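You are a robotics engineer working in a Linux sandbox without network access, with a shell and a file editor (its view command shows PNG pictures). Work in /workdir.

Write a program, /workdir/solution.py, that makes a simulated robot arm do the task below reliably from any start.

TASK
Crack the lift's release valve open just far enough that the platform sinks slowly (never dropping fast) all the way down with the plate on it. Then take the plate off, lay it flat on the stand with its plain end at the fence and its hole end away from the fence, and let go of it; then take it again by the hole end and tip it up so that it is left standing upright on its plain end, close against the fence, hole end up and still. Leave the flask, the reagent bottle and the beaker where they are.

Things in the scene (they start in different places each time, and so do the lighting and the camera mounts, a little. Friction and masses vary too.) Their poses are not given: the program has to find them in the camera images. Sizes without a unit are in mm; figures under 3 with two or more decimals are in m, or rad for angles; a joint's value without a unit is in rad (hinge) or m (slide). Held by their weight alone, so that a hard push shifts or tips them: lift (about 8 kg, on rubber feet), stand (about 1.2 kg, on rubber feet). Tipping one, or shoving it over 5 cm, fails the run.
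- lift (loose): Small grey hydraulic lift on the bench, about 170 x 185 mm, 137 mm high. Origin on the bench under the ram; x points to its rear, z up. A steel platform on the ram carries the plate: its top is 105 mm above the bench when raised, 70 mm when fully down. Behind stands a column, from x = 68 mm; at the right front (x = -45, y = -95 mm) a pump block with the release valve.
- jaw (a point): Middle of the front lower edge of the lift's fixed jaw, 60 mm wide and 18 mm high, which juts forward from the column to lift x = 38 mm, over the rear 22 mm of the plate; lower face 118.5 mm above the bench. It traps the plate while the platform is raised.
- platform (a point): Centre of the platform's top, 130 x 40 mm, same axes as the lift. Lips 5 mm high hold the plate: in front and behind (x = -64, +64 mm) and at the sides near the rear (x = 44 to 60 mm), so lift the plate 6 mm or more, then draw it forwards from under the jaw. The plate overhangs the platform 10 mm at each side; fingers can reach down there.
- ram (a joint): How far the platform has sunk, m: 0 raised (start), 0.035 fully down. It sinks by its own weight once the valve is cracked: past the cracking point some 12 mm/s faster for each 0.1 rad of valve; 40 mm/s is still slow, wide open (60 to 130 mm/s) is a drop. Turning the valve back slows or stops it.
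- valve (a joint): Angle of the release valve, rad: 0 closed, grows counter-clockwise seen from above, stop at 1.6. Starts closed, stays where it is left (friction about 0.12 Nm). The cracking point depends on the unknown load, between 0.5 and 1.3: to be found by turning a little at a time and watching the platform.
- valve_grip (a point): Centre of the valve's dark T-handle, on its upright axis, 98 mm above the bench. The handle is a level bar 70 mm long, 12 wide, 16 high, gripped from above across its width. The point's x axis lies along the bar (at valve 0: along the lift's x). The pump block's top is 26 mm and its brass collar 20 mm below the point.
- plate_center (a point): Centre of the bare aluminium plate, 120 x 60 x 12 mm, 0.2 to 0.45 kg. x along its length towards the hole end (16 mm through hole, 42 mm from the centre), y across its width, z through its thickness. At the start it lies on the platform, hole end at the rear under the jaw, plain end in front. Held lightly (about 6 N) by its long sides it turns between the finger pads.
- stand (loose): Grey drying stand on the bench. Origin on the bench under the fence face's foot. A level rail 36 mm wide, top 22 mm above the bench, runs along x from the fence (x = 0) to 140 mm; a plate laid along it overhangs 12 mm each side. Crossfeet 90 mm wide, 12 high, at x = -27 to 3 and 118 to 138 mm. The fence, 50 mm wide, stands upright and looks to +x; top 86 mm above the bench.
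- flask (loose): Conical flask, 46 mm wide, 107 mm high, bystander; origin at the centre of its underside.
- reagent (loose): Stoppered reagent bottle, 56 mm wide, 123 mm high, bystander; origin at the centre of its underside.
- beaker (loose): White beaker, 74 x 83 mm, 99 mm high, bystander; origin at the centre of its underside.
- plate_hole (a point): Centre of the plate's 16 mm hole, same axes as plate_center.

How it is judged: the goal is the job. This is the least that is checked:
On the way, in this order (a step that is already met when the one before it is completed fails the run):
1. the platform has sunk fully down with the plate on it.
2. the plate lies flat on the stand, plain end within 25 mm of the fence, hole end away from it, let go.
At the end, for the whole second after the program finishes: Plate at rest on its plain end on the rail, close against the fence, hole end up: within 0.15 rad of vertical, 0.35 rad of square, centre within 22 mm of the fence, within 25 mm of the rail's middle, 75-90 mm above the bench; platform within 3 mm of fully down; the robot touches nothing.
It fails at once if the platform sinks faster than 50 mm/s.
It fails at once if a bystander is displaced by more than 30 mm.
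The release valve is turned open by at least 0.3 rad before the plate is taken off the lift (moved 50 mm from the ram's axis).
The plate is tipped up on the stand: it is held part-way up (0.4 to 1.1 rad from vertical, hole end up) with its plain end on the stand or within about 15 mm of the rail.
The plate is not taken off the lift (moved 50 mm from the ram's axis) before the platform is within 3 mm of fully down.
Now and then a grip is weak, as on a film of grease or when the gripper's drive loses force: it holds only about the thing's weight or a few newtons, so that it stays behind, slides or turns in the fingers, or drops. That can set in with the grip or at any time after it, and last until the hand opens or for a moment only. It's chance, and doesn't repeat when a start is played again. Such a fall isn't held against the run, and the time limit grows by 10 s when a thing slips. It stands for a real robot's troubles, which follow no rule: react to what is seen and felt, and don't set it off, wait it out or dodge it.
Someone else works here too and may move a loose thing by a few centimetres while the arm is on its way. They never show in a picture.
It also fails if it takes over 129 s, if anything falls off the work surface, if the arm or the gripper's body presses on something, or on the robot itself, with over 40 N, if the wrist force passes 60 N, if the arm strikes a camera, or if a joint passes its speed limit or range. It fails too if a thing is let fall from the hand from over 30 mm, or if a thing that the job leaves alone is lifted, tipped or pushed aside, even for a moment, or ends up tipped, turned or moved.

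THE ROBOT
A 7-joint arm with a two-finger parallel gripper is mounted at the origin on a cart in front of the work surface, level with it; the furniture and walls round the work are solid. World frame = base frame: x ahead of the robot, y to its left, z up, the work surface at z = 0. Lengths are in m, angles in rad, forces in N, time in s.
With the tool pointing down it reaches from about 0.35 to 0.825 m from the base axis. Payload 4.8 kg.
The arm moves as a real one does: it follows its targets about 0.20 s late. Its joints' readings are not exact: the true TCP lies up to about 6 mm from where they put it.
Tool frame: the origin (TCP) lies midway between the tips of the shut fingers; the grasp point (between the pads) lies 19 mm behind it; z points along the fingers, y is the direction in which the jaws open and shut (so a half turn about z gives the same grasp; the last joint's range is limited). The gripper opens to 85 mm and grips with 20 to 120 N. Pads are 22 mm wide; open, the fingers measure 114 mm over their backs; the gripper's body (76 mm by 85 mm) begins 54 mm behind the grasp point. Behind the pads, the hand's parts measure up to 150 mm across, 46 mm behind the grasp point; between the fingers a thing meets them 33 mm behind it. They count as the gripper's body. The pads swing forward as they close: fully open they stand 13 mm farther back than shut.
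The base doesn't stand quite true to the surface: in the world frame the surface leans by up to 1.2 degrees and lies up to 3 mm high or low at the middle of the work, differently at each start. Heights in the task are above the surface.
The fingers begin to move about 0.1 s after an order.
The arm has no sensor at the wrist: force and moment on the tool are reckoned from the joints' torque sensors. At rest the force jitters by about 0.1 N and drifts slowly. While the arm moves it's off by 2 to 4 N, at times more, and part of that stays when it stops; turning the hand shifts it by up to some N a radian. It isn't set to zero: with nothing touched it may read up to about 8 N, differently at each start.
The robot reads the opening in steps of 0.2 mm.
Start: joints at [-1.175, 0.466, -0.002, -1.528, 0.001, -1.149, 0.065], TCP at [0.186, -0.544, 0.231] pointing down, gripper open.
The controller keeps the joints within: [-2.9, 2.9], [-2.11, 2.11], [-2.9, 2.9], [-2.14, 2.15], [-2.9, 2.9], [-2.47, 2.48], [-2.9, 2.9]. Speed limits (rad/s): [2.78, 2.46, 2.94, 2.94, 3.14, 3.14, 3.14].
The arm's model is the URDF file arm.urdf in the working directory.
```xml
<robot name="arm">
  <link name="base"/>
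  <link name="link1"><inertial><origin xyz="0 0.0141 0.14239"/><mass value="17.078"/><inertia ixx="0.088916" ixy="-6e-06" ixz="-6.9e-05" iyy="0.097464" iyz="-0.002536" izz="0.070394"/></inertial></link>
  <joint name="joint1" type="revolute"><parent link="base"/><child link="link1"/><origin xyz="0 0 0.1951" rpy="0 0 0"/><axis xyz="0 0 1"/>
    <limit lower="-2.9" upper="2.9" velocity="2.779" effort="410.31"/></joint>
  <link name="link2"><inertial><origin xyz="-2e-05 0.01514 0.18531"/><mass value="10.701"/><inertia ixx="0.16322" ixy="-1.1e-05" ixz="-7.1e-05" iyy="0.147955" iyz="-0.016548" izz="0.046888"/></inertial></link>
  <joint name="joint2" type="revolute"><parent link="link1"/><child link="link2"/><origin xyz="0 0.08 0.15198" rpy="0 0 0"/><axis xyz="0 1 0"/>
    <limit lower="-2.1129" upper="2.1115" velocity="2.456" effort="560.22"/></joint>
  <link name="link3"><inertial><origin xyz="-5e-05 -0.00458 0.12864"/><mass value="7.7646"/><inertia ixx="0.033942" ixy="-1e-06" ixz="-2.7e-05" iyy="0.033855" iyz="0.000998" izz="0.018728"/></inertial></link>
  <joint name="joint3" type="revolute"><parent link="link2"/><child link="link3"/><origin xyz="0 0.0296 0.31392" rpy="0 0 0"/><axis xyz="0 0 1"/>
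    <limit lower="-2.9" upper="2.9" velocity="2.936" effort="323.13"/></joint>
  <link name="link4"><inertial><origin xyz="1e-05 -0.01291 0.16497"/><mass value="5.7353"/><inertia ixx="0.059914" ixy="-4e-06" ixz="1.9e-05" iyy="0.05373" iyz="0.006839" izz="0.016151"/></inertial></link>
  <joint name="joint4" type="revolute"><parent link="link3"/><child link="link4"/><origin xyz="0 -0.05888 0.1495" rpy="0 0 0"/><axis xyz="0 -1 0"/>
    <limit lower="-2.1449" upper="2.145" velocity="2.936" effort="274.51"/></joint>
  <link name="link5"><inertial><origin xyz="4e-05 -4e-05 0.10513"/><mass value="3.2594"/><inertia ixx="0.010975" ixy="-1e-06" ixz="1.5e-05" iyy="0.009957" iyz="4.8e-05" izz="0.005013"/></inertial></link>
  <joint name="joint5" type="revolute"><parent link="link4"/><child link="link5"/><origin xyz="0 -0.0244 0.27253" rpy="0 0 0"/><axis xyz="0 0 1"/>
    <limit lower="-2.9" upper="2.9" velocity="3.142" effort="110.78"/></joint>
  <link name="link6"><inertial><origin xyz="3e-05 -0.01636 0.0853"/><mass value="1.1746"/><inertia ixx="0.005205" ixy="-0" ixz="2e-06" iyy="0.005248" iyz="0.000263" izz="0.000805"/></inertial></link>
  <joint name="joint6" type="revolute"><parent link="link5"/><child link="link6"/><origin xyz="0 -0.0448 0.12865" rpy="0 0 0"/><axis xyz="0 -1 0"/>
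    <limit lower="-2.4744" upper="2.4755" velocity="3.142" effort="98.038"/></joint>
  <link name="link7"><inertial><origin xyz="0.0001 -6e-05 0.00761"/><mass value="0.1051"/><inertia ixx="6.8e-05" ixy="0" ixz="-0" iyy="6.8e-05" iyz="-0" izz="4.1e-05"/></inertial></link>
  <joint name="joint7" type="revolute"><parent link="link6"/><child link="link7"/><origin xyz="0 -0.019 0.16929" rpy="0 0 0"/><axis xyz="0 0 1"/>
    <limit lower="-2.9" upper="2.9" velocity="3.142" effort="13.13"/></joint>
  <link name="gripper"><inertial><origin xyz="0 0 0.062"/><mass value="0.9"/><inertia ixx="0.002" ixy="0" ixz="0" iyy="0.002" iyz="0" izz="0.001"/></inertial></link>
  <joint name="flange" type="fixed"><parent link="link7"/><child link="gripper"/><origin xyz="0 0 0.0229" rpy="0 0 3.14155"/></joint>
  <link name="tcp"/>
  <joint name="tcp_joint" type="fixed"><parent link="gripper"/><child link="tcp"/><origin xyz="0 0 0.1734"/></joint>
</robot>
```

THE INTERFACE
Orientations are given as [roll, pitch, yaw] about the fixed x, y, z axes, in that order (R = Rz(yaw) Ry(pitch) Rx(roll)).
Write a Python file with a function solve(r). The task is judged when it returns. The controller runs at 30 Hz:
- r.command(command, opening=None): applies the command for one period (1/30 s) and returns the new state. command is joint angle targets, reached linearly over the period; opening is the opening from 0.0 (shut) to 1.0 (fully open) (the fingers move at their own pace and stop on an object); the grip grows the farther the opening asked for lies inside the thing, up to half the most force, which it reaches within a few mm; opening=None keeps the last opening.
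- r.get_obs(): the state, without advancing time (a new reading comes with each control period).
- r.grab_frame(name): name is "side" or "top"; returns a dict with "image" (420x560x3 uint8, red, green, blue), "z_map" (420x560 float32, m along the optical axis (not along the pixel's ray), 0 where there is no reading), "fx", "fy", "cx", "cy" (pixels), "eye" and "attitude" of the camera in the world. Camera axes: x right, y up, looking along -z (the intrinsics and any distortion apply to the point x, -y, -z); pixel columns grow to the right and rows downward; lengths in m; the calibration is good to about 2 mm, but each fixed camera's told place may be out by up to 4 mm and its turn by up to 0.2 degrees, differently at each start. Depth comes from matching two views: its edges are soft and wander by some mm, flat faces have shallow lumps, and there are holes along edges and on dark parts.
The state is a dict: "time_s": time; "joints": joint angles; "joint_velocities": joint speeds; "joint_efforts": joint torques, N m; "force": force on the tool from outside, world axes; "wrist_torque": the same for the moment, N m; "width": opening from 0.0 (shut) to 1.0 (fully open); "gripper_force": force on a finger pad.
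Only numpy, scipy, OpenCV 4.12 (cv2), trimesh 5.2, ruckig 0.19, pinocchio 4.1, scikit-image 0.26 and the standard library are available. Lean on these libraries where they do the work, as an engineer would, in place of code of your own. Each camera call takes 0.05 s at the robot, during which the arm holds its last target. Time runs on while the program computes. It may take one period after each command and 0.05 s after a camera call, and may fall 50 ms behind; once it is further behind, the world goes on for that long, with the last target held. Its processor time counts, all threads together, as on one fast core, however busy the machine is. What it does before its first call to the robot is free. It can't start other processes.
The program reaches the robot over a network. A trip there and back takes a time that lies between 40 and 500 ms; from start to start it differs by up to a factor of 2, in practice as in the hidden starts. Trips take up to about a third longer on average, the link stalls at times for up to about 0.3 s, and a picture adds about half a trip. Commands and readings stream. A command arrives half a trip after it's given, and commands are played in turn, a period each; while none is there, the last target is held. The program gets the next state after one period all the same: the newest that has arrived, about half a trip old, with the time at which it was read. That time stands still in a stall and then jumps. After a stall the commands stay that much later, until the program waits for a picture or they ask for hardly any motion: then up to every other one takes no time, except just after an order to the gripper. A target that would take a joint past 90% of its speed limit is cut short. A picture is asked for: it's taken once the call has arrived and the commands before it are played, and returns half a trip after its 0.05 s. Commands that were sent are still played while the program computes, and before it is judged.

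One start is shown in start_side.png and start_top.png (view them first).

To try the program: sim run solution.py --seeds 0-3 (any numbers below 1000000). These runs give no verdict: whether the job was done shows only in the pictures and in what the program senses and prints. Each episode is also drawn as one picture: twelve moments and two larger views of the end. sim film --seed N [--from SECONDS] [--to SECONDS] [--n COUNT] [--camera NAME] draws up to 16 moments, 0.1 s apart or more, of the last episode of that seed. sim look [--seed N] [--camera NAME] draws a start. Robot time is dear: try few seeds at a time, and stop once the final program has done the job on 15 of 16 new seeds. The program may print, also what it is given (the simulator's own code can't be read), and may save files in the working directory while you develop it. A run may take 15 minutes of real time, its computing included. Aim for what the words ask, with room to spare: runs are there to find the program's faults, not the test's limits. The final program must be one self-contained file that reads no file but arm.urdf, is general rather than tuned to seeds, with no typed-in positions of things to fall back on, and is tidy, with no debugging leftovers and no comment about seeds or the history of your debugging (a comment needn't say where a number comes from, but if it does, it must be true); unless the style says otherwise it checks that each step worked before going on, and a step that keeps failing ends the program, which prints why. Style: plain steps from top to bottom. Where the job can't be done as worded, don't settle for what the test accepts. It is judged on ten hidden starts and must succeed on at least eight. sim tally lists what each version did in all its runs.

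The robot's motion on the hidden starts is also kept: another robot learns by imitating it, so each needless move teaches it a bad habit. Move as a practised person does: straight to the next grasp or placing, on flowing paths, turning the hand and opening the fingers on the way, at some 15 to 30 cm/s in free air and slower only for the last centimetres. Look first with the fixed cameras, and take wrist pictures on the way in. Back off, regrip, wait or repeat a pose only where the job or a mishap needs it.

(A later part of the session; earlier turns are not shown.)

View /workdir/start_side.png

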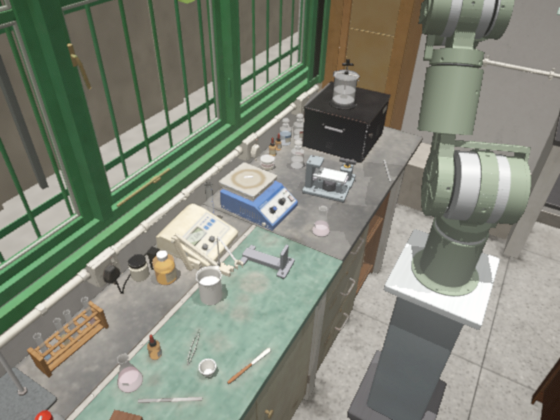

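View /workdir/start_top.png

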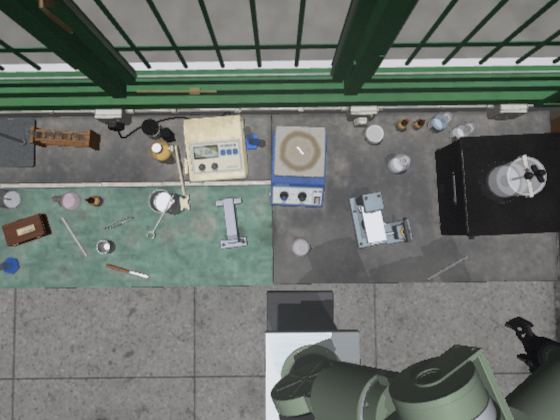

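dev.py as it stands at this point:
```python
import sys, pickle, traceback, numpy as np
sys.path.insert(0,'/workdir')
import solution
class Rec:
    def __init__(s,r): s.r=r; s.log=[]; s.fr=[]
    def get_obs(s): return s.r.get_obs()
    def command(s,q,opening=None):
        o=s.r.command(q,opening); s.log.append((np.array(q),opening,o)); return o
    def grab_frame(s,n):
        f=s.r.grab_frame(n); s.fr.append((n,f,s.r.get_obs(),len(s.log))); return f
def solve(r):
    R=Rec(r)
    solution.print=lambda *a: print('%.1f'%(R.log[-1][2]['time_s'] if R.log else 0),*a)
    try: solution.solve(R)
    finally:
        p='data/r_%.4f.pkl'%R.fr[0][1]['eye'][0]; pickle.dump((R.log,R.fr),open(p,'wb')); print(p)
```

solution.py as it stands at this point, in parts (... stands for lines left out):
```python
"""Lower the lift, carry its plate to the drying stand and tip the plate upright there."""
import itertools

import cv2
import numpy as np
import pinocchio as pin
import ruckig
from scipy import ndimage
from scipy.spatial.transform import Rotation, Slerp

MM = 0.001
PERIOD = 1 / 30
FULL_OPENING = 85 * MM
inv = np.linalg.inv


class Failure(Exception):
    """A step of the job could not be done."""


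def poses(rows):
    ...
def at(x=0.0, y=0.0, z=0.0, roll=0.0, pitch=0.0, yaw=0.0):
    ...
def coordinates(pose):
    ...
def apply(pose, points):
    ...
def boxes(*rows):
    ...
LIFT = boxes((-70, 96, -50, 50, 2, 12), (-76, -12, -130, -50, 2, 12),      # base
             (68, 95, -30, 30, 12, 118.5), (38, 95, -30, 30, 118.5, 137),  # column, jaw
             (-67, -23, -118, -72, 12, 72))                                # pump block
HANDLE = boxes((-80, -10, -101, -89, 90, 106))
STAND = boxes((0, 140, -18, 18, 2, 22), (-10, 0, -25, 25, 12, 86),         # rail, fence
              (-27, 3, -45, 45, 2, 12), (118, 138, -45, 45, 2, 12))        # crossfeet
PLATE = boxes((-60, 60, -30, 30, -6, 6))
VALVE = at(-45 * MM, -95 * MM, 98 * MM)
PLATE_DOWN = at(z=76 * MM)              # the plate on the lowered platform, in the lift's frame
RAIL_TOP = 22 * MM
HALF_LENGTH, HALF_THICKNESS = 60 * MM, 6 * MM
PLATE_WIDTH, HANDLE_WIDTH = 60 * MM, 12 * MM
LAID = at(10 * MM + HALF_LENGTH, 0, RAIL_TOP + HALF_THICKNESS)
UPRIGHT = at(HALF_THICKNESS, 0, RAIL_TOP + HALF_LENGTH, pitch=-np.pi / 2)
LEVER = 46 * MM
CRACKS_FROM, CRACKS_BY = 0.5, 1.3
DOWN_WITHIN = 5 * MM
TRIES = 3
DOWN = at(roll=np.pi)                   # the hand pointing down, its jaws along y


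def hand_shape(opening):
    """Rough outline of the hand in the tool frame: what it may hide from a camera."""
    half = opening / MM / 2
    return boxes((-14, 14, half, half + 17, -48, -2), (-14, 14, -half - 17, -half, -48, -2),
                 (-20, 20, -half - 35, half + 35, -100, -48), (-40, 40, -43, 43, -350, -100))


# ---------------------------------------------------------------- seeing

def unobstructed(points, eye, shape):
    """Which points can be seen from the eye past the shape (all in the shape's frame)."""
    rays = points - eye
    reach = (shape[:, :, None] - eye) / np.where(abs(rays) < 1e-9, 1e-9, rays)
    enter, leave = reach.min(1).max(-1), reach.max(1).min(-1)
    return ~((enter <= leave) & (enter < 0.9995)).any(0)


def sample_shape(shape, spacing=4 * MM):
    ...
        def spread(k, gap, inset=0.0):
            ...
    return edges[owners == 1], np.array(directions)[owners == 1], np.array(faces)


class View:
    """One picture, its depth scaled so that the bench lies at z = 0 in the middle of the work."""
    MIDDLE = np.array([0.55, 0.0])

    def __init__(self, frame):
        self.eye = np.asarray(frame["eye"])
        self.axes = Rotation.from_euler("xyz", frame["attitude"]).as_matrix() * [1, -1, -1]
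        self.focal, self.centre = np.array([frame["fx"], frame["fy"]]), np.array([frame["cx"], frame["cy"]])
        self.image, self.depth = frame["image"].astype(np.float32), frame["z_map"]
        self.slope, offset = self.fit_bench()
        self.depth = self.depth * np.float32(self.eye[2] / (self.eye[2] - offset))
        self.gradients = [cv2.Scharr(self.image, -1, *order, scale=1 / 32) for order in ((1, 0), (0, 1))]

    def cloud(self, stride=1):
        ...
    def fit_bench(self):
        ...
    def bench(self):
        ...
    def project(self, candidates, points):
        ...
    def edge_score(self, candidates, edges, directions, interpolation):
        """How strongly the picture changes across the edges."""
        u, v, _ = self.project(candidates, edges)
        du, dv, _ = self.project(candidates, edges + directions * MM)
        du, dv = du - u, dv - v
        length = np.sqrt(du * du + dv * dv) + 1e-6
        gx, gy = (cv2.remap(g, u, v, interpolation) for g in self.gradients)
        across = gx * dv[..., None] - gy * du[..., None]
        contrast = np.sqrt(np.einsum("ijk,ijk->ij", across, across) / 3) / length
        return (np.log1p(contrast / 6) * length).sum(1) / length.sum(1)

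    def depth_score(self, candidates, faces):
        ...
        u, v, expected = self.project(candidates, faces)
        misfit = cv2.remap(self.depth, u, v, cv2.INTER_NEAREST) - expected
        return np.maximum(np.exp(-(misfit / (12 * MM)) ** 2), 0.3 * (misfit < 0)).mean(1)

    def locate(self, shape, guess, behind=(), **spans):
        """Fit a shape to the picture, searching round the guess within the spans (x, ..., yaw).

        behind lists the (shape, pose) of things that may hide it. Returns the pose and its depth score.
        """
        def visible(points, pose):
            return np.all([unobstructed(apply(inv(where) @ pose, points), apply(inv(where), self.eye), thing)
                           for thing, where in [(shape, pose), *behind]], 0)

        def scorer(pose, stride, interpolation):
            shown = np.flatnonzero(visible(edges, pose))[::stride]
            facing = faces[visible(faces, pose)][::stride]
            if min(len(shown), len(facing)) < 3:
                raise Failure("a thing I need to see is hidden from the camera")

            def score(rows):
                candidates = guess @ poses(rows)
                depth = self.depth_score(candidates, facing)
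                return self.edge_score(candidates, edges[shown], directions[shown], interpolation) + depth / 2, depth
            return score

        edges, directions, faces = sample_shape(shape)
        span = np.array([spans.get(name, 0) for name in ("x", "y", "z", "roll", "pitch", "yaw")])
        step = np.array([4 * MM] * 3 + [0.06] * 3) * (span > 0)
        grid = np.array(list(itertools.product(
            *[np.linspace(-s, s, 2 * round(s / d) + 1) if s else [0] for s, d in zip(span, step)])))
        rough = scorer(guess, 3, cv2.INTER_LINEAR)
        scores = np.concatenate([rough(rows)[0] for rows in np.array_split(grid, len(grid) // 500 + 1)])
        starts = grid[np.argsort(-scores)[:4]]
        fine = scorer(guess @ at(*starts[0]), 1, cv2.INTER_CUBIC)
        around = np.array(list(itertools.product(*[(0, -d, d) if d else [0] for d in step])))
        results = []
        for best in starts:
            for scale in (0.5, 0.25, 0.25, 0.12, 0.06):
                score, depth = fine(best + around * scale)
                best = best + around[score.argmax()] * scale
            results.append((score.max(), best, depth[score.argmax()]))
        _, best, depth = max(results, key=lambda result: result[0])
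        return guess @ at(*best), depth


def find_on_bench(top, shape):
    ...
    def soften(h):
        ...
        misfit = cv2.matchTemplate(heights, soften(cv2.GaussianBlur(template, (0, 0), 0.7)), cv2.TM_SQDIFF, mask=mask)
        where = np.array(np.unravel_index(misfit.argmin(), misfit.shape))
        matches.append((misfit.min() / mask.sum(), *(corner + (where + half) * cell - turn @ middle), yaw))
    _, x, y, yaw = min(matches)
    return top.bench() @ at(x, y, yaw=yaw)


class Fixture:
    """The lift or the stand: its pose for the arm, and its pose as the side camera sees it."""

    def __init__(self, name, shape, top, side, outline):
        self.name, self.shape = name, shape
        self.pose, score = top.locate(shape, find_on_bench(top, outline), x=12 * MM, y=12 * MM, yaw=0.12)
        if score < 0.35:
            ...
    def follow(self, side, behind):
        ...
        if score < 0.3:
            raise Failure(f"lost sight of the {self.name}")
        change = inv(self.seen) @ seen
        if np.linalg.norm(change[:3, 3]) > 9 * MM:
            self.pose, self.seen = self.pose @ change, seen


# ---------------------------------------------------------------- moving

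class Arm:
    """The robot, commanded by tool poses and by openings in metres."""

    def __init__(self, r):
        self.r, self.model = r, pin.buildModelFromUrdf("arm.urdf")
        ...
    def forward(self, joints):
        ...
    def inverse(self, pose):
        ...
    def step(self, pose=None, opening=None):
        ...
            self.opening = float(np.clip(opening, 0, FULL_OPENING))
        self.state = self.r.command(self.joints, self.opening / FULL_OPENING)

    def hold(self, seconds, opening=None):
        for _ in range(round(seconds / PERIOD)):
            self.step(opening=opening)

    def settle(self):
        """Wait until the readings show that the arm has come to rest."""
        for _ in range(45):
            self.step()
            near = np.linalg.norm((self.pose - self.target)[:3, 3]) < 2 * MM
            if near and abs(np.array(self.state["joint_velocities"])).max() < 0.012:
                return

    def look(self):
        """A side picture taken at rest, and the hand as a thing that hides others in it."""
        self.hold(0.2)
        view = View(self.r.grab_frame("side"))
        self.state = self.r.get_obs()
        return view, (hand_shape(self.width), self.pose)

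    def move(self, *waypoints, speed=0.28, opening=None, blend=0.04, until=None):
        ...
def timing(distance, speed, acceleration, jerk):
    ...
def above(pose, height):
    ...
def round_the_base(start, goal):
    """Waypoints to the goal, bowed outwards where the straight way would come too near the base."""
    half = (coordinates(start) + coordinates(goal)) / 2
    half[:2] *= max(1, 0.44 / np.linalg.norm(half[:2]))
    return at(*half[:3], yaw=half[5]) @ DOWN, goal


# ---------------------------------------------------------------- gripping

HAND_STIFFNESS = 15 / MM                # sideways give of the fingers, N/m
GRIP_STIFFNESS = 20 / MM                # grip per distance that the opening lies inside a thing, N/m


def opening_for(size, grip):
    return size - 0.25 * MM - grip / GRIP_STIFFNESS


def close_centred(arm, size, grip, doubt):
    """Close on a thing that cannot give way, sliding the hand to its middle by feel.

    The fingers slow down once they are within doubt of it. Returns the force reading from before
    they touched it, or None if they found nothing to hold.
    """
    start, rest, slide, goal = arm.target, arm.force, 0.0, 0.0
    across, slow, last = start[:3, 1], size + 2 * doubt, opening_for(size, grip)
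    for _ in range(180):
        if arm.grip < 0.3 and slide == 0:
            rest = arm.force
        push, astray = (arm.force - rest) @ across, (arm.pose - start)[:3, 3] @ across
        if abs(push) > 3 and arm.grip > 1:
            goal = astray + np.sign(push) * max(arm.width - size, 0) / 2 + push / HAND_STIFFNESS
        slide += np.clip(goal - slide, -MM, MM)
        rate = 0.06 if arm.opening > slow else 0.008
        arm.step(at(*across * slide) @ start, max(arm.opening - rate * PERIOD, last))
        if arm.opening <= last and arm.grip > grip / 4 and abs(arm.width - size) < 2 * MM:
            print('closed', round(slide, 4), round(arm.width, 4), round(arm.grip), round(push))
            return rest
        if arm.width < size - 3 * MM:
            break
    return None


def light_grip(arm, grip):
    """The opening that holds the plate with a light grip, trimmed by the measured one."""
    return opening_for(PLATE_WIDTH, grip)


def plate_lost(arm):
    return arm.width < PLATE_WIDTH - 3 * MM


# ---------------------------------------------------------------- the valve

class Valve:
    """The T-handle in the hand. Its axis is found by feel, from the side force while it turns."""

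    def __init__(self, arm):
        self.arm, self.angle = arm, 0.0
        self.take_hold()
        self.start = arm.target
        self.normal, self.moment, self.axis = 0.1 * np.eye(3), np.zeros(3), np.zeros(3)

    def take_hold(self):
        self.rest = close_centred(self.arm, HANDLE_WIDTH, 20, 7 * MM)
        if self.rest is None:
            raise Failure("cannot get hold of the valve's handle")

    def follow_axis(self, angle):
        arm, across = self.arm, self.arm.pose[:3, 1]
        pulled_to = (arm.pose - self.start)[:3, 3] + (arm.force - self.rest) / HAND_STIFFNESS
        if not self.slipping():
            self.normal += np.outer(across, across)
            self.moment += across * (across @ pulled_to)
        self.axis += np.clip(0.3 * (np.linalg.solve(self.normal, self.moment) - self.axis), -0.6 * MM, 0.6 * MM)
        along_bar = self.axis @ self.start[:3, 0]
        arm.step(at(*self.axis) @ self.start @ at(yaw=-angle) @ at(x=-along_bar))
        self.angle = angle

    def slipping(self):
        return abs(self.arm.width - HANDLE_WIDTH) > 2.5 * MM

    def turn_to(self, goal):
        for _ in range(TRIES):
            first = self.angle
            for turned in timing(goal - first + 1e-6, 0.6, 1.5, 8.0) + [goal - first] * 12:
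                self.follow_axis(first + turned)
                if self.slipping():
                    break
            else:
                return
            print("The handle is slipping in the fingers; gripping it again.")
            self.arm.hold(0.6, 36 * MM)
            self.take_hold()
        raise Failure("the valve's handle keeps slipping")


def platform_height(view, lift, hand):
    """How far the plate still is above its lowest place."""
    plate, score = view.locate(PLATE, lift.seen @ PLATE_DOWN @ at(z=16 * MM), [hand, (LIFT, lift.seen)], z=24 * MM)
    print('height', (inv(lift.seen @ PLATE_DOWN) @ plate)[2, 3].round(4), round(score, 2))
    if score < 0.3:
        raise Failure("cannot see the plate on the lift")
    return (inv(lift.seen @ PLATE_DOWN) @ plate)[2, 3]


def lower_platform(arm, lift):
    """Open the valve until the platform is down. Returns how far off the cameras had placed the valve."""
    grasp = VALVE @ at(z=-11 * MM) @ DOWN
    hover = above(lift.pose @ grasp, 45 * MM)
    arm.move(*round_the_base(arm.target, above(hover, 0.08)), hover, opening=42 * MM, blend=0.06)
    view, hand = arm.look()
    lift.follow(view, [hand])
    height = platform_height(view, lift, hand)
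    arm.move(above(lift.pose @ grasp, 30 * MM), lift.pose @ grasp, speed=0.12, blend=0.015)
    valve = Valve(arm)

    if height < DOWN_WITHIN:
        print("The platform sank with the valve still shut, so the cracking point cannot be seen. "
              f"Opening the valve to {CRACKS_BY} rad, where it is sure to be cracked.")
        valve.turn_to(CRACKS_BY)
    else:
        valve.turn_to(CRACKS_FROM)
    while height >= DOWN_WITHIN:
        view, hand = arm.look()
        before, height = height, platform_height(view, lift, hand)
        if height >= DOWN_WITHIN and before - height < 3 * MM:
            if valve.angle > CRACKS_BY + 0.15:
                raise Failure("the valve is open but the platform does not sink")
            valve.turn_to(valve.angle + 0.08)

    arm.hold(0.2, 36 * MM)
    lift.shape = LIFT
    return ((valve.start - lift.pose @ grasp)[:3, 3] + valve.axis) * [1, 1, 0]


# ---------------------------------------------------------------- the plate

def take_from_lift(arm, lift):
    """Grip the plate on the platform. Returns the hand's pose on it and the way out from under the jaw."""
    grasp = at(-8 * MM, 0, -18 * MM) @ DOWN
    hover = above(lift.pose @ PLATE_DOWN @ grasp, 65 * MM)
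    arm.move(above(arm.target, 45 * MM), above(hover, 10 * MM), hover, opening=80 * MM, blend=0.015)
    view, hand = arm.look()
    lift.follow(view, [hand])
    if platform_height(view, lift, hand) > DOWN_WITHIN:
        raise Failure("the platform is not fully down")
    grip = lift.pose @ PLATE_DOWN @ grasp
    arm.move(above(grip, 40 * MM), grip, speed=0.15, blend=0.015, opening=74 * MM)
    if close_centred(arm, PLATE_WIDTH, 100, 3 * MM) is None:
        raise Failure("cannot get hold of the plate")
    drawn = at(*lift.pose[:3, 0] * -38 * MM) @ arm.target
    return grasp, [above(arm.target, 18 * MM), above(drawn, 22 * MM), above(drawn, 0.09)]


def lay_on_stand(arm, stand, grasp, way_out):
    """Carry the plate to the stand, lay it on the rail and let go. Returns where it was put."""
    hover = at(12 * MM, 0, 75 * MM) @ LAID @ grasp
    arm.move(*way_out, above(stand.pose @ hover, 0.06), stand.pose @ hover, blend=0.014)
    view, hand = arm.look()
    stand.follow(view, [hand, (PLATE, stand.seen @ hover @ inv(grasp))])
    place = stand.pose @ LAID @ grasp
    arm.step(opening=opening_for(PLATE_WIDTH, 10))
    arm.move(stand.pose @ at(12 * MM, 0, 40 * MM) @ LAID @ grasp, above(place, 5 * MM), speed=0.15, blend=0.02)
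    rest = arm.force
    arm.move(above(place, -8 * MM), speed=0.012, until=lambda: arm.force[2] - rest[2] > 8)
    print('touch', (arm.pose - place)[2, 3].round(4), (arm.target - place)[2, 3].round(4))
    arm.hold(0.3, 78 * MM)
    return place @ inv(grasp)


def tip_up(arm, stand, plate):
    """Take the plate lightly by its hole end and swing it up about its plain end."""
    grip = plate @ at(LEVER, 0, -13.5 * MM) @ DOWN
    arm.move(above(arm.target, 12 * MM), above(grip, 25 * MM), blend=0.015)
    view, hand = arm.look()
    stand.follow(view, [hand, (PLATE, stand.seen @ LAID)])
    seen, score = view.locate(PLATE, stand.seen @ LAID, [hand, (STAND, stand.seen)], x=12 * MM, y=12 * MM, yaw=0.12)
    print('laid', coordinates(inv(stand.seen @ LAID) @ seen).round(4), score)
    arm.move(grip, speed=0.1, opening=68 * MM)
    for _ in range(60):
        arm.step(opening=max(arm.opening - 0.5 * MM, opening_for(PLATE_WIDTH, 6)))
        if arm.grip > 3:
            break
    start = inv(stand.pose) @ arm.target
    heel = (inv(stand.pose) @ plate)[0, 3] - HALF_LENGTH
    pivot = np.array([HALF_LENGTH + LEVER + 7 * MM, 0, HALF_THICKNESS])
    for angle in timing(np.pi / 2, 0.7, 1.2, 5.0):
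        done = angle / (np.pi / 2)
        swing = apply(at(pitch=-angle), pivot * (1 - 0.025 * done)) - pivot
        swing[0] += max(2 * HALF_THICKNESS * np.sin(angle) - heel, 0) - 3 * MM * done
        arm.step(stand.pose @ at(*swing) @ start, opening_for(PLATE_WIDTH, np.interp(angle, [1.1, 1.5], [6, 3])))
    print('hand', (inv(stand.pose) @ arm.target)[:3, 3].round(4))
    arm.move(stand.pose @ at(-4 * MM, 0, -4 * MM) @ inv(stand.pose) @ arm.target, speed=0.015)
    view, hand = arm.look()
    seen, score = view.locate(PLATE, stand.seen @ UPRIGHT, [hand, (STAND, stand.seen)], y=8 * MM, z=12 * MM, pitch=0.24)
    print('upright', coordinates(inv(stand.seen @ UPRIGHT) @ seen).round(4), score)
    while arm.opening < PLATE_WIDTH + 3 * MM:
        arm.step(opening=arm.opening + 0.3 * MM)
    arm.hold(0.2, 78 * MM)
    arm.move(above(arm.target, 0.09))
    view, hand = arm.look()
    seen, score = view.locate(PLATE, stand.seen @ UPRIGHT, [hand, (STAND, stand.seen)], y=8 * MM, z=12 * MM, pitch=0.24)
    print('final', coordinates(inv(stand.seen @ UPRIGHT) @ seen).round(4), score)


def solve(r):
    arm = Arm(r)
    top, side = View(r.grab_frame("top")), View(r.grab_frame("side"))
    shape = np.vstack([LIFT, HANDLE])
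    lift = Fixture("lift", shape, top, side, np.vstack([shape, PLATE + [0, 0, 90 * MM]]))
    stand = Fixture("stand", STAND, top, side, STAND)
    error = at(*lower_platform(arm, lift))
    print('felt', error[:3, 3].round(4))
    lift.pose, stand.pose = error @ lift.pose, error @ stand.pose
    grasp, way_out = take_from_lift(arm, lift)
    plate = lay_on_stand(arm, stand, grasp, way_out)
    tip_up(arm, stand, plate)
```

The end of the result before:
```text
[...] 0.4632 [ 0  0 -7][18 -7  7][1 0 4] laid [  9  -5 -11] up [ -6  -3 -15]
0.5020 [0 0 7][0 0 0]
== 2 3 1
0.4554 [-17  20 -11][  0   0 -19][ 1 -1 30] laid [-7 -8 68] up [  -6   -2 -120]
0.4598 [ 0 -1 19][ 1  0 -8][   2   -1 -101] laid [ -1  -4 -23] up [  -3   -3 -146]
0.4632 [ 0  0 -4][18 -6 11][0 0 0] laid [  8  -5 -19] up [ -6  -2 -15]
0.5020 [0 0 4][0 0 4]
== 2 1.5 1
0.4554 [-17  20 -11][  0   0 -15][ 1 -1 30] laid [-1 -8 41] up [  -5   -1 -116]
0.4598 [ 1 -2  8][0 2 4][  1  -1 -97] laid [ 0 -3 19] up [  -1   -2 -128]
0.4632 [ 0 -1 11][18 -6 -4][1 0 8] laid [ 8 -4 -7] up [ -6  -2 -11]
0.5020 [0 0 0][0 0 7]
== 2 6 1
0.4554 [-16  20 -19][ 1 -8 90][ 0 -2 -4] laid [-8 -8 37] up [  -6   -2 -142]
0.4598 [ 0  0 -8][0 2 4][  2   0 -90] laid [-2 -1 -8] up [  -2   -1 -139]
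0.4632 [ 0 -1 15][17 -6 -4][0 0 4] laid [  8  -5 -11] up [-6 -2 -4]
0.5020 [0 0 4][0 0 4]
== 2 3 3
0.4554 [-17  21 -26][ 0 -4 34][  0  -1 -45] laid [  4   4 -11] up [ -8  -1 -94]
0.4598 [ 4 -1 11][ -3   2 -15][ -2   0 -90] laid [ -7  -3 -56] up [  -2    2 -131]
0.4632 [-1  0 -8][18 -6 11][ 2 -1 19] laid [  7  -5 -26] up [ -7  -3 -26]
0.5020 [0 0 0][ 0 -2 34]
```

```bash
cd /workdir; python - <<'E'
s=open('solution.py').read()
def sub(a,b):
    global s
    assert s.count(a)==1,(a,s.count(a)); s=s.replace(a,b)
a=s.index('VALVE = at(');b=s.index('def hand_shape')
s=s[:a]+'''HALF_LENGTH, HALF_THICKNESS, PLATE_WIDTH = 60 * MM, 6 * MM, 60 * MM
HANDLE_WIDTH, RAIL_TOP = 12 * MM, 22 * MM
CRACKS_FROM, CRACKS_BY = 0.5, 1.3       # the valve's cracking point lies between these angles

VALVE = at(-45 * MM, -95 * MM, 98 * MM)                                    # on the lift
LOWERED = at(z=76 * MM)                                                    # the plate, on the lift
LAID = at(9 * MM + HALF_LENGTH, 0, RAIL_TOP + HALF_THICKNESS)              # the plate, on the stand
UPRIGHT = at(HALF_THICKNESS, 0, RAIL_TOP + HALF_LENGTH, pitch=-np.pi / 2)  # the plate, on the stand
DOWN = at(roll=np.pi)                                                      # the hand, its jaws along y


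'''+s[b:]
sub('FULL_OPENING = 85 * MM\n','FULL_OPENING = 85 * MM\nTRIES = 4\n')
sub('''    def __init__(self, frame):
        self.eye''','''    def __init__(self, r, camera):
        self.camera, frame = camera, r.grab_frame(camera)
        self.eye''')
sub('''        self.gradients = [cv2.Scharr(self.image, -1, *order, scale=1 / 32) for order in ((1, 0), (0, 1))]''',
'''        logarithm = np.log(self.image + 20)     # so that edges in shadow count as much as lit ones
        self.gradients = [cv2.Scharr(logarithm, -1, *order, scale=1 / 32) for order in ((1, 0), (0, 1))]''')
sub('contrast / 6)','contrast / 0.023)')
sub('''        return guess @ at(*best), depth
''','''        return Match(guess @ at(*best), score, depth)
''')
sub('_, best, depth = max(results','score, best, depth = max(results')
sub("may hide it. Returns the pose and its depth score.","may hide it.")
sub('import itertools\n','import itertools\nfrom collections import namedtuple\n')
sub('def unobstructed(','Match = namedtuple("Match", "pose score depth_score")\n\n\ndef unobstructed(')
sub('View(self.r.grab_frame("side"))','View(self.r, "side")')
a=s.index('    def settle(self)');b=s.index('    def look(self)')
s=s[:a]+'''    def wait_for(self, condition, seconds):
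        """Hold still until the condition is met; returns whether it was."""
        for _ in range(round(seconds / PERIOD)):
            if condition():
                return True
            self.step()
        return False

    def arrived(self):
        return np.linalg.norm((self.pose - self.target)[:3, 3]) < 1.5 * MM

    def close_to(self, opening, speed, until=lambda: False):
        """Work the fingers at a given pace, closing or opening."""
        while self.opening != opening and not until():
            self.step(opening=np.clip(opening, self.opening - speed * PERIOD, self.opening + speed * PERIOD))

'''.replace('close_to','fingers_to')+s[b:]
a=s.index('class Fixture:');b=s.index('# ---------------------------------------------------------------- moving')
s=s[:a]+'''def find_plate(top, first, fixtures):
    """Find a dropped plate from above: a bright slab where the first picture shows none, or on a fixture."""
    cloud, grey = top.cloud(), top.image.mean(-1)
    possible = cv2.blur(grey - first.image.mean(-1), (9, 9)) > 25
    for fixture in fixtures:
        possible |= np.linalg.norm((cloud - fixture.seen(top)[:3, 3])[..., :2], axis=-1) < 0.16
    possible &= abs(cloud[..., 2] - 0.06) < 0.07

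    pixel = (top.eye[2] - 0.04) / top.focal[0]
    offsets = np.mgrid[-24:25, -24:25][::-1].transpose(1, 2, 0) * pixel @ top.axes[:2, :2].T
    yaws, responses = np.arange(-np.pi / 2, np.pi / 2, 0.15), []
    for yaw in yaws:
        margin = (abs(offsets @ at(yaw=yaw)[:2, :2]) - PLATE[0, 1, :2]).max(-1)
        inside, rim = margin < 0, (margin > 0) & (margin < 10 * MM)
        responses.append(cv2.filter2D(grey, -1, inside / inside.sum() - rim / rim.sum()) * possible)
    response, matches = np.max(responses, 0), []
    for _ in range(4):
        row, column = np.unravel_index(response.argmax(), response.shape)
        guess = at(*cloud[row, column], yaw=yaws[np.argmax([each[row, column] for each in responses])])
        cv2.circle(response, (int(column), int(row)), 10, 0, -1)
        for span in (16 * MM, 4 * MM):
            points = apply(inv(guess), cloud.reshape(-1, 3))
            points = points[(abs(points) < [40 * MM, 20 * MM, 45 * MM]).all(1)]
            rise_x, rise_y, height = np.linalg.lstsq(np.c_[points[:, :2], np.ones(len(points))], points[:, 2])[0]
            guess = guess @ at(z=height - HALF_THICKNESS, roll=np.arctan(rise_y), pitch=-np.arctan(rise_x))
            match = top.locate(PLATE, guess, x=span, y=span, yaw=0.12)
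            guess = match.pose
        matches.append(match)
    best = max(matches, key=lambda match: match.score)
    if best.depth_score < 0.4:
        raise Failure("cannot find the plate")

    spots = np.array([[42, 0, 6], [-42, 0, 6], [0, 0, 6]]) * MM
    hole_end, other_end, middle = cv2.remap(grey, *top.project(best.pose[None], spots)[:2], cv2.INTER_LINEAR)[0]
    return best.pose @ at(yaw=np.pi * (abs(other_end - middle) > abs(hole_end - middle) + 8))


class Fixture:
    """The lift or the stand: its pose for the arm, and how far off that each camera sees it."""

    def __init__(self, name, shape, outline, top, side):
        self.name, self.shape = name, shape
        from_top = top.locate(shape, find_on_bench(top, outline), x=12 * MM, y=12 * MM, yaw=0.12)
        from_side = side.locate(shape, from_top.pose, x=20 * MM, y=20 * MM)
        if min(from_top.depth_score, from_side.depth_score) < 0.25:
            raise Failure(f"cannot find the {name}")
        apart = (from_side.pose - from_top.pose)[:3, 3]
        self.pose = at(*0.35 * apart) @ from_top.pose
        self.bias = {"top": -0.35 * apart, "side": 0.65 * apart}

    def seen(self, view):
        return at(*self.bias[view.camera]) @ self.pose

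    def correct(self, error):
        """Take in an error of the cameras that the hand has felt."""
        self.pose = at(*error) @ self.pose
        self.bias = {camera: bias - error for camera, bias in self.bias.items()}

    def follow(self, view, *behind):
        """Take in the new pose if the fixture has been moved."""
        match = view.locate(self.shape, self.seen(view), behind, x=48 * MM, y=48 * MM, yaw=0.12)
        if match.depth_score < 0.25:
            raise Failure(f"lost sight of the {self.name}")
        change = inv(self.seen(view)) @ match.pose
        if np.linalg.norm(change[:3, 3]) > 9 * MM:
            print(f"The {self.name} has been moved.")
            self.pose = self.pose @ change

    def find(self, view, place, *behind, **spans):
        """Look for the plate near a place on the fixture. The match's pose is relative to that place."""
        match = view.locate(PLATE, self.seen(view) @ place, [(self.shape, self.seen(view)), *behind], **spans)
        return match._replace(pose=inv(self.seen(view) @ place) @ match.pose)


'''+s[b:]
a=s.index('# ---------------------------------------------------------------- gripping')
s=s[:a]+'''# ---------------------------------------------------------------- gripping

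SIDE_STIFFNESS = 30 / MM                # of the hand against a thing it grips, N/m
FIRM = PLATE_WIDTH - 6 * MM             # openings that grip the plate with about 60 N,
EASED = PLATE_WIDTH - 0.45 * MM         # 10 N (coming from the firm grip),
PIVOTING = PLATE_WIDTH - 0.55 * MM      # 6 N
STEADYING = PLATE_WIDTH - 0.4 * MM      # and 3 N
CLEAR = PLATE_WIDTH + 20 * MM


def close_centred(arm, size, opening, least_grip, doubt):
    """Close on a thing that cannot give way. If one finger touches first, shift the hand to its middle.

    The fingers slow down within doubt of the thing. Returns the force reading from before they touched it.
    """
    for _ in range(TRIES):
        wide, rest = arm.opening, arm.force

        def touching():
            nonlocal rest
            if arm.grip < 0.3:
                rest = arm.force
            return arm.grip > 2.5

        arm.fingers_to(size + 2 * doubt, 0.06)
        arm.fingers_to(size - 0.6 * MM, 0.009, touching)
        if arm.wait_for(touching, 1.5) and arm.width > size + 2 * MM:
            across = arm.target[:3, 1]
            aside = np.sign((arm.force - rest) @ across) * (arm.width - size + 0.6 * MM) / 2
            arm.step(opening=arm.width)
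            arm.move(at(*across * aside) @ arm.target)
            arm.hold(0.2)
        arm.fingers_to(opening, 0.03)
        if arm.wait_for(lambda: arm.grip > least_grip and abs(arm.width - size) < 2.5 * MM, 2.0):
            return rest
        print("The grip is weak or empty; opening and closing again.")
        arm.hold(0.6, wide)
    raise Failure("the fingers cannot get a grip")


def plate_lost(arm):
    return arm.width < PLATE_WIDTH - 3 * MM


# ---------------------------------------------------------------- the valve

class Valve:
    """The T-handle in the hand. Its axis is found by feel, from the side force while it turns."""

    def __init__(self, arm):
        self.arm, self.angle = arm, 0.0
        self.take_hold()
        self.start = arm.target
        self.normal, self.moment, self.axis = 0.02 * np.eye(3), np.zeros(3), np.zeros(3)

    def take_hold(self):
        self.rest = close_centred(self.arm, HANDLE_WIDTH, HANDLE_WIDTH - 0.9 * MM, 8, 7 * MM)

    def slipping(self):
        return abs(self.arm.width - HANDLE_WIDTH) > 3 * MM

    def step(self, angle):
        arm, across = self.arm, self.arm.pose[:3, 1]
        pulled_to = (arm.pose - self.start)[:3, 3] + (arm.force - self.rest) / SIDE_STIFFNESS
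        self.normal += np.outer(across, across)
        self.moment += across * (across @ pulled_to)
        self.axis += np.clip(0.3 * (np.linalg.solve(self.normal, self.moment) - self.axis), -0.6 * MM, 0.6 * MM)
        along_bar = self.axis @ self.start[:3, 0]
        arm.step(at(*self.axis) @ self.start @ at(yaw=-angle) @ at(x=-along_bar))
        self.angle = angle

    def turn_to(self, goal):
        """Turn, slowly while the axis is still uncertain, and grip again if the handle slips."""
        for _ in range(TRIES):
            settling = 12
            while settling and not self.slipping():
                speed = min(np.interp(self.angle, [0.1, 0.55], [0.12, 0.7]), np.sqrt(3 * (goal - self.angle)))
                self.step(min(self.angle + speed * PERIOD, goal))
                settling -= self.angle == goal
            if not self.slipping():
                return
            print("The handle is slipping in the fingers; gripping it again.")
            self.arm.hold(0.6, 40 * MM)
            self.take_hold()
        raise Failure("the valve's handle keeps slipping")


def way_to_sink(view, lift, hand):
    """How far the plate is above its lowest place; 0 if the picture cannot tell it from fully down."""
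    match = lift.find(view, above(LOWERED, 16 * MM), hand, z=24 * MM)
    if match.depth_score < 0.2:
        raise Failure("cannot see the plate on the lift")
    height = match.pose[2, 3] + 16 * MM
    return height if height > 5 * MM else 0


def lower_platform(arm, lift):
    """Open the valve until the platform is down. Returns how far off the cameras had placed the valve."""
    grasp = VALVE @ at(z=-11 * MM) @ DOWN
    hover = above(lift.pose @ grasp, 45 * MM)
    arm.move(*round_the_base(arm.target, above(hover, 0.08)), hover, opening=44 * MM, blend=0.06)
    view, hand = arm.look()
    lift.follow(view, hand)
    height = way_to_sink(view, lift, hand)
    arm.move(above(lift.pose @ grasp, 30 * MM), lift.pose @ grasp, speed=0.12, blend=0.015)
    valve = Valve(arm)
    lift.shape = LIFT

    if height:
        valve.turn_to(CRACKS_FROM)
    else:
        print("The platform has sunk with the valve still shut, so the cracking point cannot be seen. "
              f"Opening the valve to {CRACKS_BY} rad, where it is sure to be cracked.")
        valve.turn_to(CRACKS_BY)
    while height:
        view, hand = arm.look()
        before, height = height, way_to_sink(view, lift, hand)
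        if height and before - height < 3 * MM:
            if valve.angle > CRACKS_BY + 0.1:
                raise Failure("the valve is open but the platform does not sink")
            valve.turn_to(valve.angle + 0.08)

    arm.hold(0.2, 36 * MM)
    return ((valve.start - lift.pose @ grasp)[:3, 3] + valve.axis) * [1, 1, 0]


# ---------------------------------------------------------------- the plate

CARRY_HEIGHT = 0.15                     # of the TCP: the plate then clears the flask and the lift
LEVER = 48 * MM                         # from the plate's centre to where it is held for tipping
PAD_DRIFT = 7 * MM                      # how far the plate falls behind the pads in a quarter turn


def carrying_grip(lift, plate):
    """The upright hand across the plate, just ahead of its centre so as to clear the lift's jaw."""
    x, y, z, _, _, yaw = coordinates(inv(lift.pose) @ plate @ at(x=-8 * MM))
    return lift.pose @ at(x, y, z - 18 * MM, yaw=yaw) @ DOWN


def at_carry_height(pose):
    return above(pose, max(CARRY_HEIGHT - pose[2, 3], 0))


def reach_for_plate(arm, lift):
    """Go from the valve to above the plate, and check that it is ready to be taken. Returns its pose."""
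    hover = above(carrying_grip(lift, lift.pose @ LOWERED), 65 * MM)
    arm.move(above(arm.target, 45 * MM), above(hover, 10 * MM), hover, opening=CLEAR, blend=0.015)
    view, hand = arm.look()
    lift.follow(view, hand)
    if way_to_sink(view, lift, hand):
        raise Failure("the platform is not fully down")
    return lift.pose @ LOWERED


def pick_up(arm, lift, plate):
    """Grip the plate from above. Returns the hand's pose on it and the way out to carrying height."""
    grip = carrying_grip(lift, plate)
    if (inv(lift.pose) @ plate)[2, 3] > 22 * MM:
        arm.move(above(grip, 40 * MM), grip, speed=0.15, blend=0.015, opening=76 * MM)
    else:                               # no room under it: feel for the bench with the fingertips
        arm.move(above(grip, 40 * MM), above(grip, 10 * MM), speed=0.15, blend=0.015, opening=76 * MM)
        arm.wait_for(arm.arrived, 1.5)
        rest = arm.force[2]
        if arm.move(above(grip, -6 * MM), speed=0.003, until=lambda: arm.force[2] - rest > 6):
            arm.move(above(arm.target, arm.pose[2, 3] - arm.target[2, 3] + 6 * MM))
    close_centred(arm, PLATE_WIDTH, FIRM, 25, 3 * MM)

    rear = (inv(lift.pose) @ plate @ at(x=HALF_LENGTH))[:3, 3]
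    way_out = [arm.target]
    if 22 * MM < rear[0] < 70 * MM and abs(rear[1]) < 60 * MM:
        drawn = at(*lift.pose[:3, 0] * (22 * MM - rear[0])) @ arm.target
        way_out = [above(arm.target, 18 * MM), above(drawn, 22 * MM)]
    return inv(plate) @ arm.target, way_out + [at_carry_height(way_out[-1])]


def lay_on_stand(arm, stand, grasp, way_out):
    """Carry the plate to the stand, lay it on the rail and let go. Returns its pose, or None if it was lost."""
    def hand_at(x, z):
        return stand.pose @ at(x, 0, z) @ LAID @ grasp

    hover = hand_at(12 * MM, 75 * MM)
    if arm.move(*way_out, at_carry_height(hover), hover, blend=0.014, until=lambda: plate_lost(arm)):
        return None
    view, hand = arm.look()
    if plate_lost(arm):
        return None
    stand.follow(view, hand, (PLATE, stand.seen(view) @ at(12 * MM, 0, 75 * MM) @ LAID))

    arm.step(opening=EASED)             # the plate now slides in the fingers rather than press on the rail
    rest = arm.force[2]
    arm.move(hand_at(12 * MM, 40 * MM), hand_at(0, 10 * MM), hand_at(0, -2 * MM), speed=0.12, blend=0.02)
    for _ in range(TRIES):
        if arm.wait_for(lambda: arm.force[2] - rest > 5, 0.9):
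            break
        if arm.grip < 1:
            return None
        arm.move(above(arm.target, -2 * MM))
    arm.hold(0.3, CLEAR)
    return stand.pose @ LAID


def tipping_grip(plate):
    return plate @ at(LEVER, 0, -13.5 * MM) @ DOWN


def check_laid(arm, stand):
    """Move on to above the hole end and look whether the plate lies where it was put."""
    arm.move(above(arm.target, 12 * MM), above(tipping_grip(stand.pose @ LAID), 28 * MM), blend=0.015)
    view, hand = arm.look()
    stand.follow(view, hand, (PLATE, stand.seen(view) @ LAID))
    match = stand.find(view, LAID, hand, x=32 * MM, y=16 * MM)
    return match.depth_score > 0.4 and abs(match.pose[:2, 3]).max() < 12 * MM


def ready_to_tip(stand, plate):
    offset = abs(coordinates(inv(stand.pose @ LAID) @ plate))
    return (offset < [10 * MM, 8 * MM, 8 * MM, 0.15, 0.1, 0.1]).all()


def lean(arm, stand):
    """How far the plate on its end leans away from the fence; None if it is not seen standing."""
    view, hand = arm.look()
    match = stand.find(view, UPRIGHT, hand, y=8 * MM, z=20 * MM, pitch=0.3)
    return coordinates(match.pose)[4] if match.depth_score > 0.4 else None


def tip_up(arm, stand, plate):
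    """Take the plate lightly by its hole end, swing it up on its plain end and let go. Returns if it stands."""
    def slide(x, z):
        arm.move(stand.pose @ at(x, 0, z) @ inv(stand.pose) @ arm.target, speed=0.03)

    arm.move(tipping_grip(plate), speed=0.1, opening=70 * MM)
    arm.fingers_to(PIVOTING, 0.03)
    if not arm.wait_for(lambda: arm.grip > 3, 2.0):
        return False

    # The arc tightens as it goes, which keeps the plain end on the rail and in the corner with the fence.
    start = inv(stand.pose) @ arm.target
    pivot = np.array([HALF_LENGTH + LEVER, 0, HALF_THICKNESS])
    heel, last = start[0, 3] - pivot[0], np.pi / 2 - 0.06
    for angle in timing(last, 0.7, 1.2, 5.0):
        done = angle / last
        swing = apply(at(pitch=-angle), pivot * (1 - 0.05 * done)) - pivot
        swing[0] += (2 * HALF_THICKNESS - heel - PAD_DRIFT) * done
        arm.step(stand.pose @ at(*swing) @ start, np.interp(angle, [1.0, 1.4], [PIVOTING, STEADYING]))
        if arm.grip < 0.5 and angle < 1.2:
            return False

    # The pads wipe down and towards the fence: the plate is pressed flat against it and its foot stays put.
    slide(-9 * MM, -10 * MM)
    tilt = lean(arm, stand)
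    if tilt is not None and not -0.11 < tilt < 0.05:
        slide(-(tilt + 0.04) * pivot[0], -3 * MM)
        arm.hold(0.3)

    arm.fingers_to(PLATE_WIDTH + 2 * MM, 0.009)
    arm.hold(0.2, CLEAR)
    arm.move(above(arm.target, 0.08))
    tilt = lean(arm, stand)
    if tilt is not None:
        print(f"The plate stands on the stand, seen {abs(tilt):.2f} rad from upright.")
    return tilt is not None


def search_for_plate(arm, lift, stand, first, home):
    """Get the arm out of the top camera's way, find the plate and come back to above it."""
    print("The plate is not where it should be; looking for it.")
    arm.step(opening=CLEAR)
    arm.move(above(at_carry_height(arm.target), 0.05), *round_the_base(above(at_carry_height(arm.target), 0.05), home))
    top = View(arm.r, "top")
    lift.follow(top)
    stand.follow(top)
    plate = at(*-stand.bias["top"]) @ find_plate(top, first, [lift, stand])
    grip = tipping_grip(plate) if ready_to_tip(stand, plate) else carrying_grip(lift, plate)
    arm.move(*round_the_base(home, above(at_carry_height(grip), 0.05)), above(grip, 65 * MM))
    return plate


# ---------------------------------------------------------------- the job

def do_job(r):
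    arm = Arm(r)
    home = arm.target
    top, side = View(r, "top"), View(r, "side")
    lift_shape = np.vstack([LIFT, HANDLE])
    lift = Fixture("lift", lift_shape, np.vstack([lift_shape, PLATE + [0, 0, 90 * MM]]), top, side)
    stand = Fixture("stand", STAND, STAND, top, side)

    error = lower_platform(arm, lift)
    lift.correct(error)
    stand.correct(error)

    plate = reach_for_plate(arm, lift)
    for attempt in range(TRIES):
        if attempt:
            plate = search_for_plate(arm, lift, stand, top, home)
        if not ready_to_tip(stand, plate):
            plate = lay_on_stand(arm, stand, *pick_up(arm, lift, plate))
            if plate is None or not check_laid(arm, stand):
                continue
        if tip_up(arm, stand, plate):
            return
    raise Failure("the plate keeps slipping or falling")


def solve(r):
    try:
        do_job(r)
    except Failure as reason:
        print(f"Giving up: {reason}.")
'''
open('solution.py','w').write(s)
E
cat > dev.py <<'E'
import sys, os, pickle, numpy as np
sys.path.insert(0,'/workdir')
import solution as S
FAULT=None
class Rec:
    def __init__(s,r): s.r=r; s.log=[]; s.fr=[]; s.hook=None
    def get_obs(s): return s.r.get_obs()
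    def command(s,q,opening=None):
        if s.hook: opening=s.hook(opening)
        o=s.r.command(q,opening); s.log.append((np.array(q),opening,o)); return o
    def grab_frame(s,n):
        f=s.r.grab_frame(n); s.fr.append((n,f,s.r.get_obs(),len(s.log))); return f
def solve(r,setup=None):
    R=Rec(r); T=lambda:'%.1f'%(R.log[-1][2]['time_s'] if R.log else 0)
    S.print=lambda *a: print(T(),*[str(x)[:70] for x in a])
    loc=S.View.locate
    def locate(self,shape,guess,*a,**k):
        m=loc(self,shape,guess,*a,**k); d=(S.coordinates(S.inv(guess)@m.pose)*1000).round().astype(int)
        print(T(),'  ',self.camera,{1:'plate',4:'stand'}.get(len(shape),'lift'),' '.join(f'{n}={v}' for n,v in zip(("x","y","z","roll","pitch","yaw"),d) if n in k),'s %.2f d %.2f'%m[1:]); return m
    S.View.locate=locate
    def wrap(n):
        f=getattr(S,n)
        def g(*a,**k):
            i=len(R.log); out=f(*a,**k); F=np.array([x[2]['force'] for x in R.log[i:]])
            print(T(),n,'peak %.0f'%np.linalg.norm(F-F[0],axis=1).max(),(out*1000).round(1) if n=='lower_platform' else ''); return out
        setattr(S,n,g)
    for n in('close_centred','lower_platform','lay_on_stand','tip_up'): wrap(n)
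    if setup: setup(R,S)
    try: S.solve(R)
    finally:
        p='data/r_%.4f.pkl'%R.fr[0][1]['eye'][0]; pickle.dump((R.log,R.fr),open(p,'wb')); print(p)
E
sim run dev.py --seeds 3-6
```

```text
seed 3: ran (33.55 s, 0.82 s of it while the program computed)
  peaks (forces smoothed over 0.04 s; joint_speed as a share of its limit): {'wrist_N': 32.24, 'joint_speed': 0.59}; upsets: ['stand was moved 25 mm at 3.0 s']
  printed:
    0.0    top lift x=-7 y=-5 yaw=56 s 2.15 d 0.44
    0.0    side lift x=0 y=-1 s 1.93 d 0.55
    0.0    top stand x=1 y=-1 yaw=-37 s 2.60 d 0.70
    0.0    side stand x=0 y=5 s 2.04 d 0.59
    5.1    side lift x=0 y=0 yaw=-19 s 1.73 d 0.55
    5.1    side plate z=-18 s 1.93 d 0.76
    8.4 close_centred peak 30 
    8.4 The platform has sunk with the valve still shut, so the cracking point
    12.5 lower_platform peak 31 [3.  6.8 0. ]
    14.3    side lift x=-1 y=2 yaw=-26 s 1.61 d 0.58
    14.3    side plate z=-21 s 1.46 d 0.58
    17.6 close_centred peak 28 
    21.0    side stand x=-16 y=12 yaw=71 s 1.64 d 0.65
    21.0 The stand has been moved.
    23.2 lay_on_stand peak 44 
    24.3    side stand x=1 y=6 yaw=-60 s 1.94 d 0.58
    24.3    side plate x=2 y=-1 s 2.09 d 0.71
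    29.8    side plate y=0 z=2 pitch=-64 s 1.85 d 0.64
    31.8    side plate y=-2 z=-2 pitch=11 s 1.15 d 0.43
    31.8 The plate stands on the stand, seen 0.01 rad from upright.
    31.8 tip_up peak 24 
    data/r_0.4554.pkl
seed 4: ran (33.25 s, 0.85 s of it while the program computed)
  peaks (forces smoothed over 0.04 s; joint_speed as a share of its limit): {'wrist_N': 31.48, 'joint_speed': 0.63}
  printed:
    0.0    top lift x=-4 y=7 yaw=30 s 2.41 d 0.48
    0.0    side lift x=8 y=3 s 1.93 d 0.56
    0.0    top stand x=-3 y=2 yaw=-23 s 2.11 d 0.72
    0.0    side stand x=4 y=-1 s 2.02 d 0.67
    4.0    side lift x=-3 y=0 yaw=37 s 1.84 d 0.55
    4.0    side plate z=-17 s 1.90 d 0.40
    7.8 close_centred peak 7 
    7.8 The platform has sunk with the valve still shut, so the cracking point
    11.8 lower_platform peak 35 [ 7.8 -1.7  0. ]
    13.6    side lift x=-3 y=-1 yaw=26 s 1.78 d 0.56
    13.6    side plate z=-17 s 1.92 d 0.57
    16.9 close_centred peak 20 
    20.0    side stand x=0 y=0 yaw=0 s 1.59 d 0.65
    22.3 lay_on_stand peak 36 
    23.3    side stand x=1 y=0 yaw=7 s 1.58 d 0.70
    23.3    side plate x=3 y=-1 s 1.84 d 0.63
    29.1    side plate y=-5 z=-1 pitch=4 s 1.62 d 0.72
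    31.3    side plate y=-5 z=-1 pitch=22 s 1.41 d 0.57
    31.3 The plate stands on the stand, seen 0.02 rad from upright.
    31.3 tip_up peak 26 
    data/r_0.5020.pkl
seed 5: ran (36.48 s, 0.78 s of it while the program computed)
  peaks (forces smoothed over 0.04 s; joint_speed as a share of its limit): {'wrist_N': 35.2, 'joint_speed': 0.59}
  printed:
    0.0    top lift x=-7 y=-5 yaw=34 s 2.07 d 0.43
    0.0    side lift x=1 y=1 s 2.11 d 0.59
    0.0    top stand x=-2 y=3 yaw=8 s 2.60 d 0.68
    0.0    side stand x=-2 y=7 s 2.25 d 0.58
    5.6    side lift x=0 y=0 yaw=-11 s 2.02 d 0.62
    5.6    side plate z=-17 s 1.98 d 0.62
    10.0 close_centred peak 33 
    10.0 The platform has sunk with the valve still shut, so the cracking point
    14.0 lower_platform peak 37 [3.8 3.2 0. ]
    15.8    side lift x=-2 y=1 yaw=-15 s 1.96 d 0.59
    15.8    side plate z=-16 s 1.97 d 0.53
    19.2 close_centred peak 44 
    22.6    side stand x=0 y=1 yaw=30 s 2.00 d 0.65
    25.2 lay_on_stand peak 44 
    26.3    side stand x=2 y=-2 yaw=-71 s 2.07 d 0.58
    26.3    side plate x=-1 y=-1 s 2.57 d 0.77
    32.2    side plate y=-7 z=-2 pitch=11 s 1.90 d 0.62
    34.4    side plate y=1 z=2 pitch=41 s 1.65 d 0.51
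    34.4 The plate stands on the stand, seen 0.04 rad from upright.
    34.4 tip_up peak 14 
    data/r_0.4598.pkl
seed 6: ran (33.72 s, 0.74 s of it while the program computed)
  peaks (forces smoothed over 0.04 s; joint_speed as a share of its limit): {'wrist_N': 39.82, 'joint_speed': 0.63}
  printed:
    0.0    top lift x=-6 y=6 yaw=49 s 2.31 d 0.52
    0.0    side lift x=1 y=2 s 1.89 d 0.49
    0.0    top stand x=-4 y=-1 yaw=45 s 2.00 d 0.65
    0.0    side stand x=0 y=0 s 2.06 d 0.71
    3.8    side lift x=-1 y=0 yaw=11 s 1.82 d 0.49
    3.8    side plate z=-17 s 1.83 d 0.55
    7.8 close_centred peak 43 
    7.8 The platform has sunk with the valve still shut, so the cracking point
    11.9 lower_platform peak 41 [2.4 2.2 0. ]
    13.7    side lift x=-2 y=2 yaw=0 s 1.80 d 0.57
    13.7    side plate z=-18 s 1.81 d 0.62
    17.2 close_centred peak 37 
    20.5    side stand x=0 y=1 yaw=-26 s 1.66 d 0.69
    22.9 lay_on_stand peak 34 
    24.0    side stand x=0 y=0 yaw=-26 s 1.77 d 0.68
    24.0    side plate x=6 y=3 s 1.82 d 0.75
    29.8    side plate y=-5 z=0 pitch=-53 s 1.98 d 0.87
    31.8    side plate y=-5 z=-2 pitch=-7 s 1.93 d 0.63
    31.8 The plate stands on the stand, seen 0.01 rad from upright.
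    31.8 tip_up peak 23 
    data/r_0.4884.pkl
seed 3 drawn, picture: /workdir/pics/film_18_3.png
seed 4 drawn, picture: /workdir/pics/film_18_4.png
seed 5 drawn, picture: /workdir/pics/film_18_5.png
seed 6 drawn, picture: /workdir/pics/film_18_6.png
4 run
```

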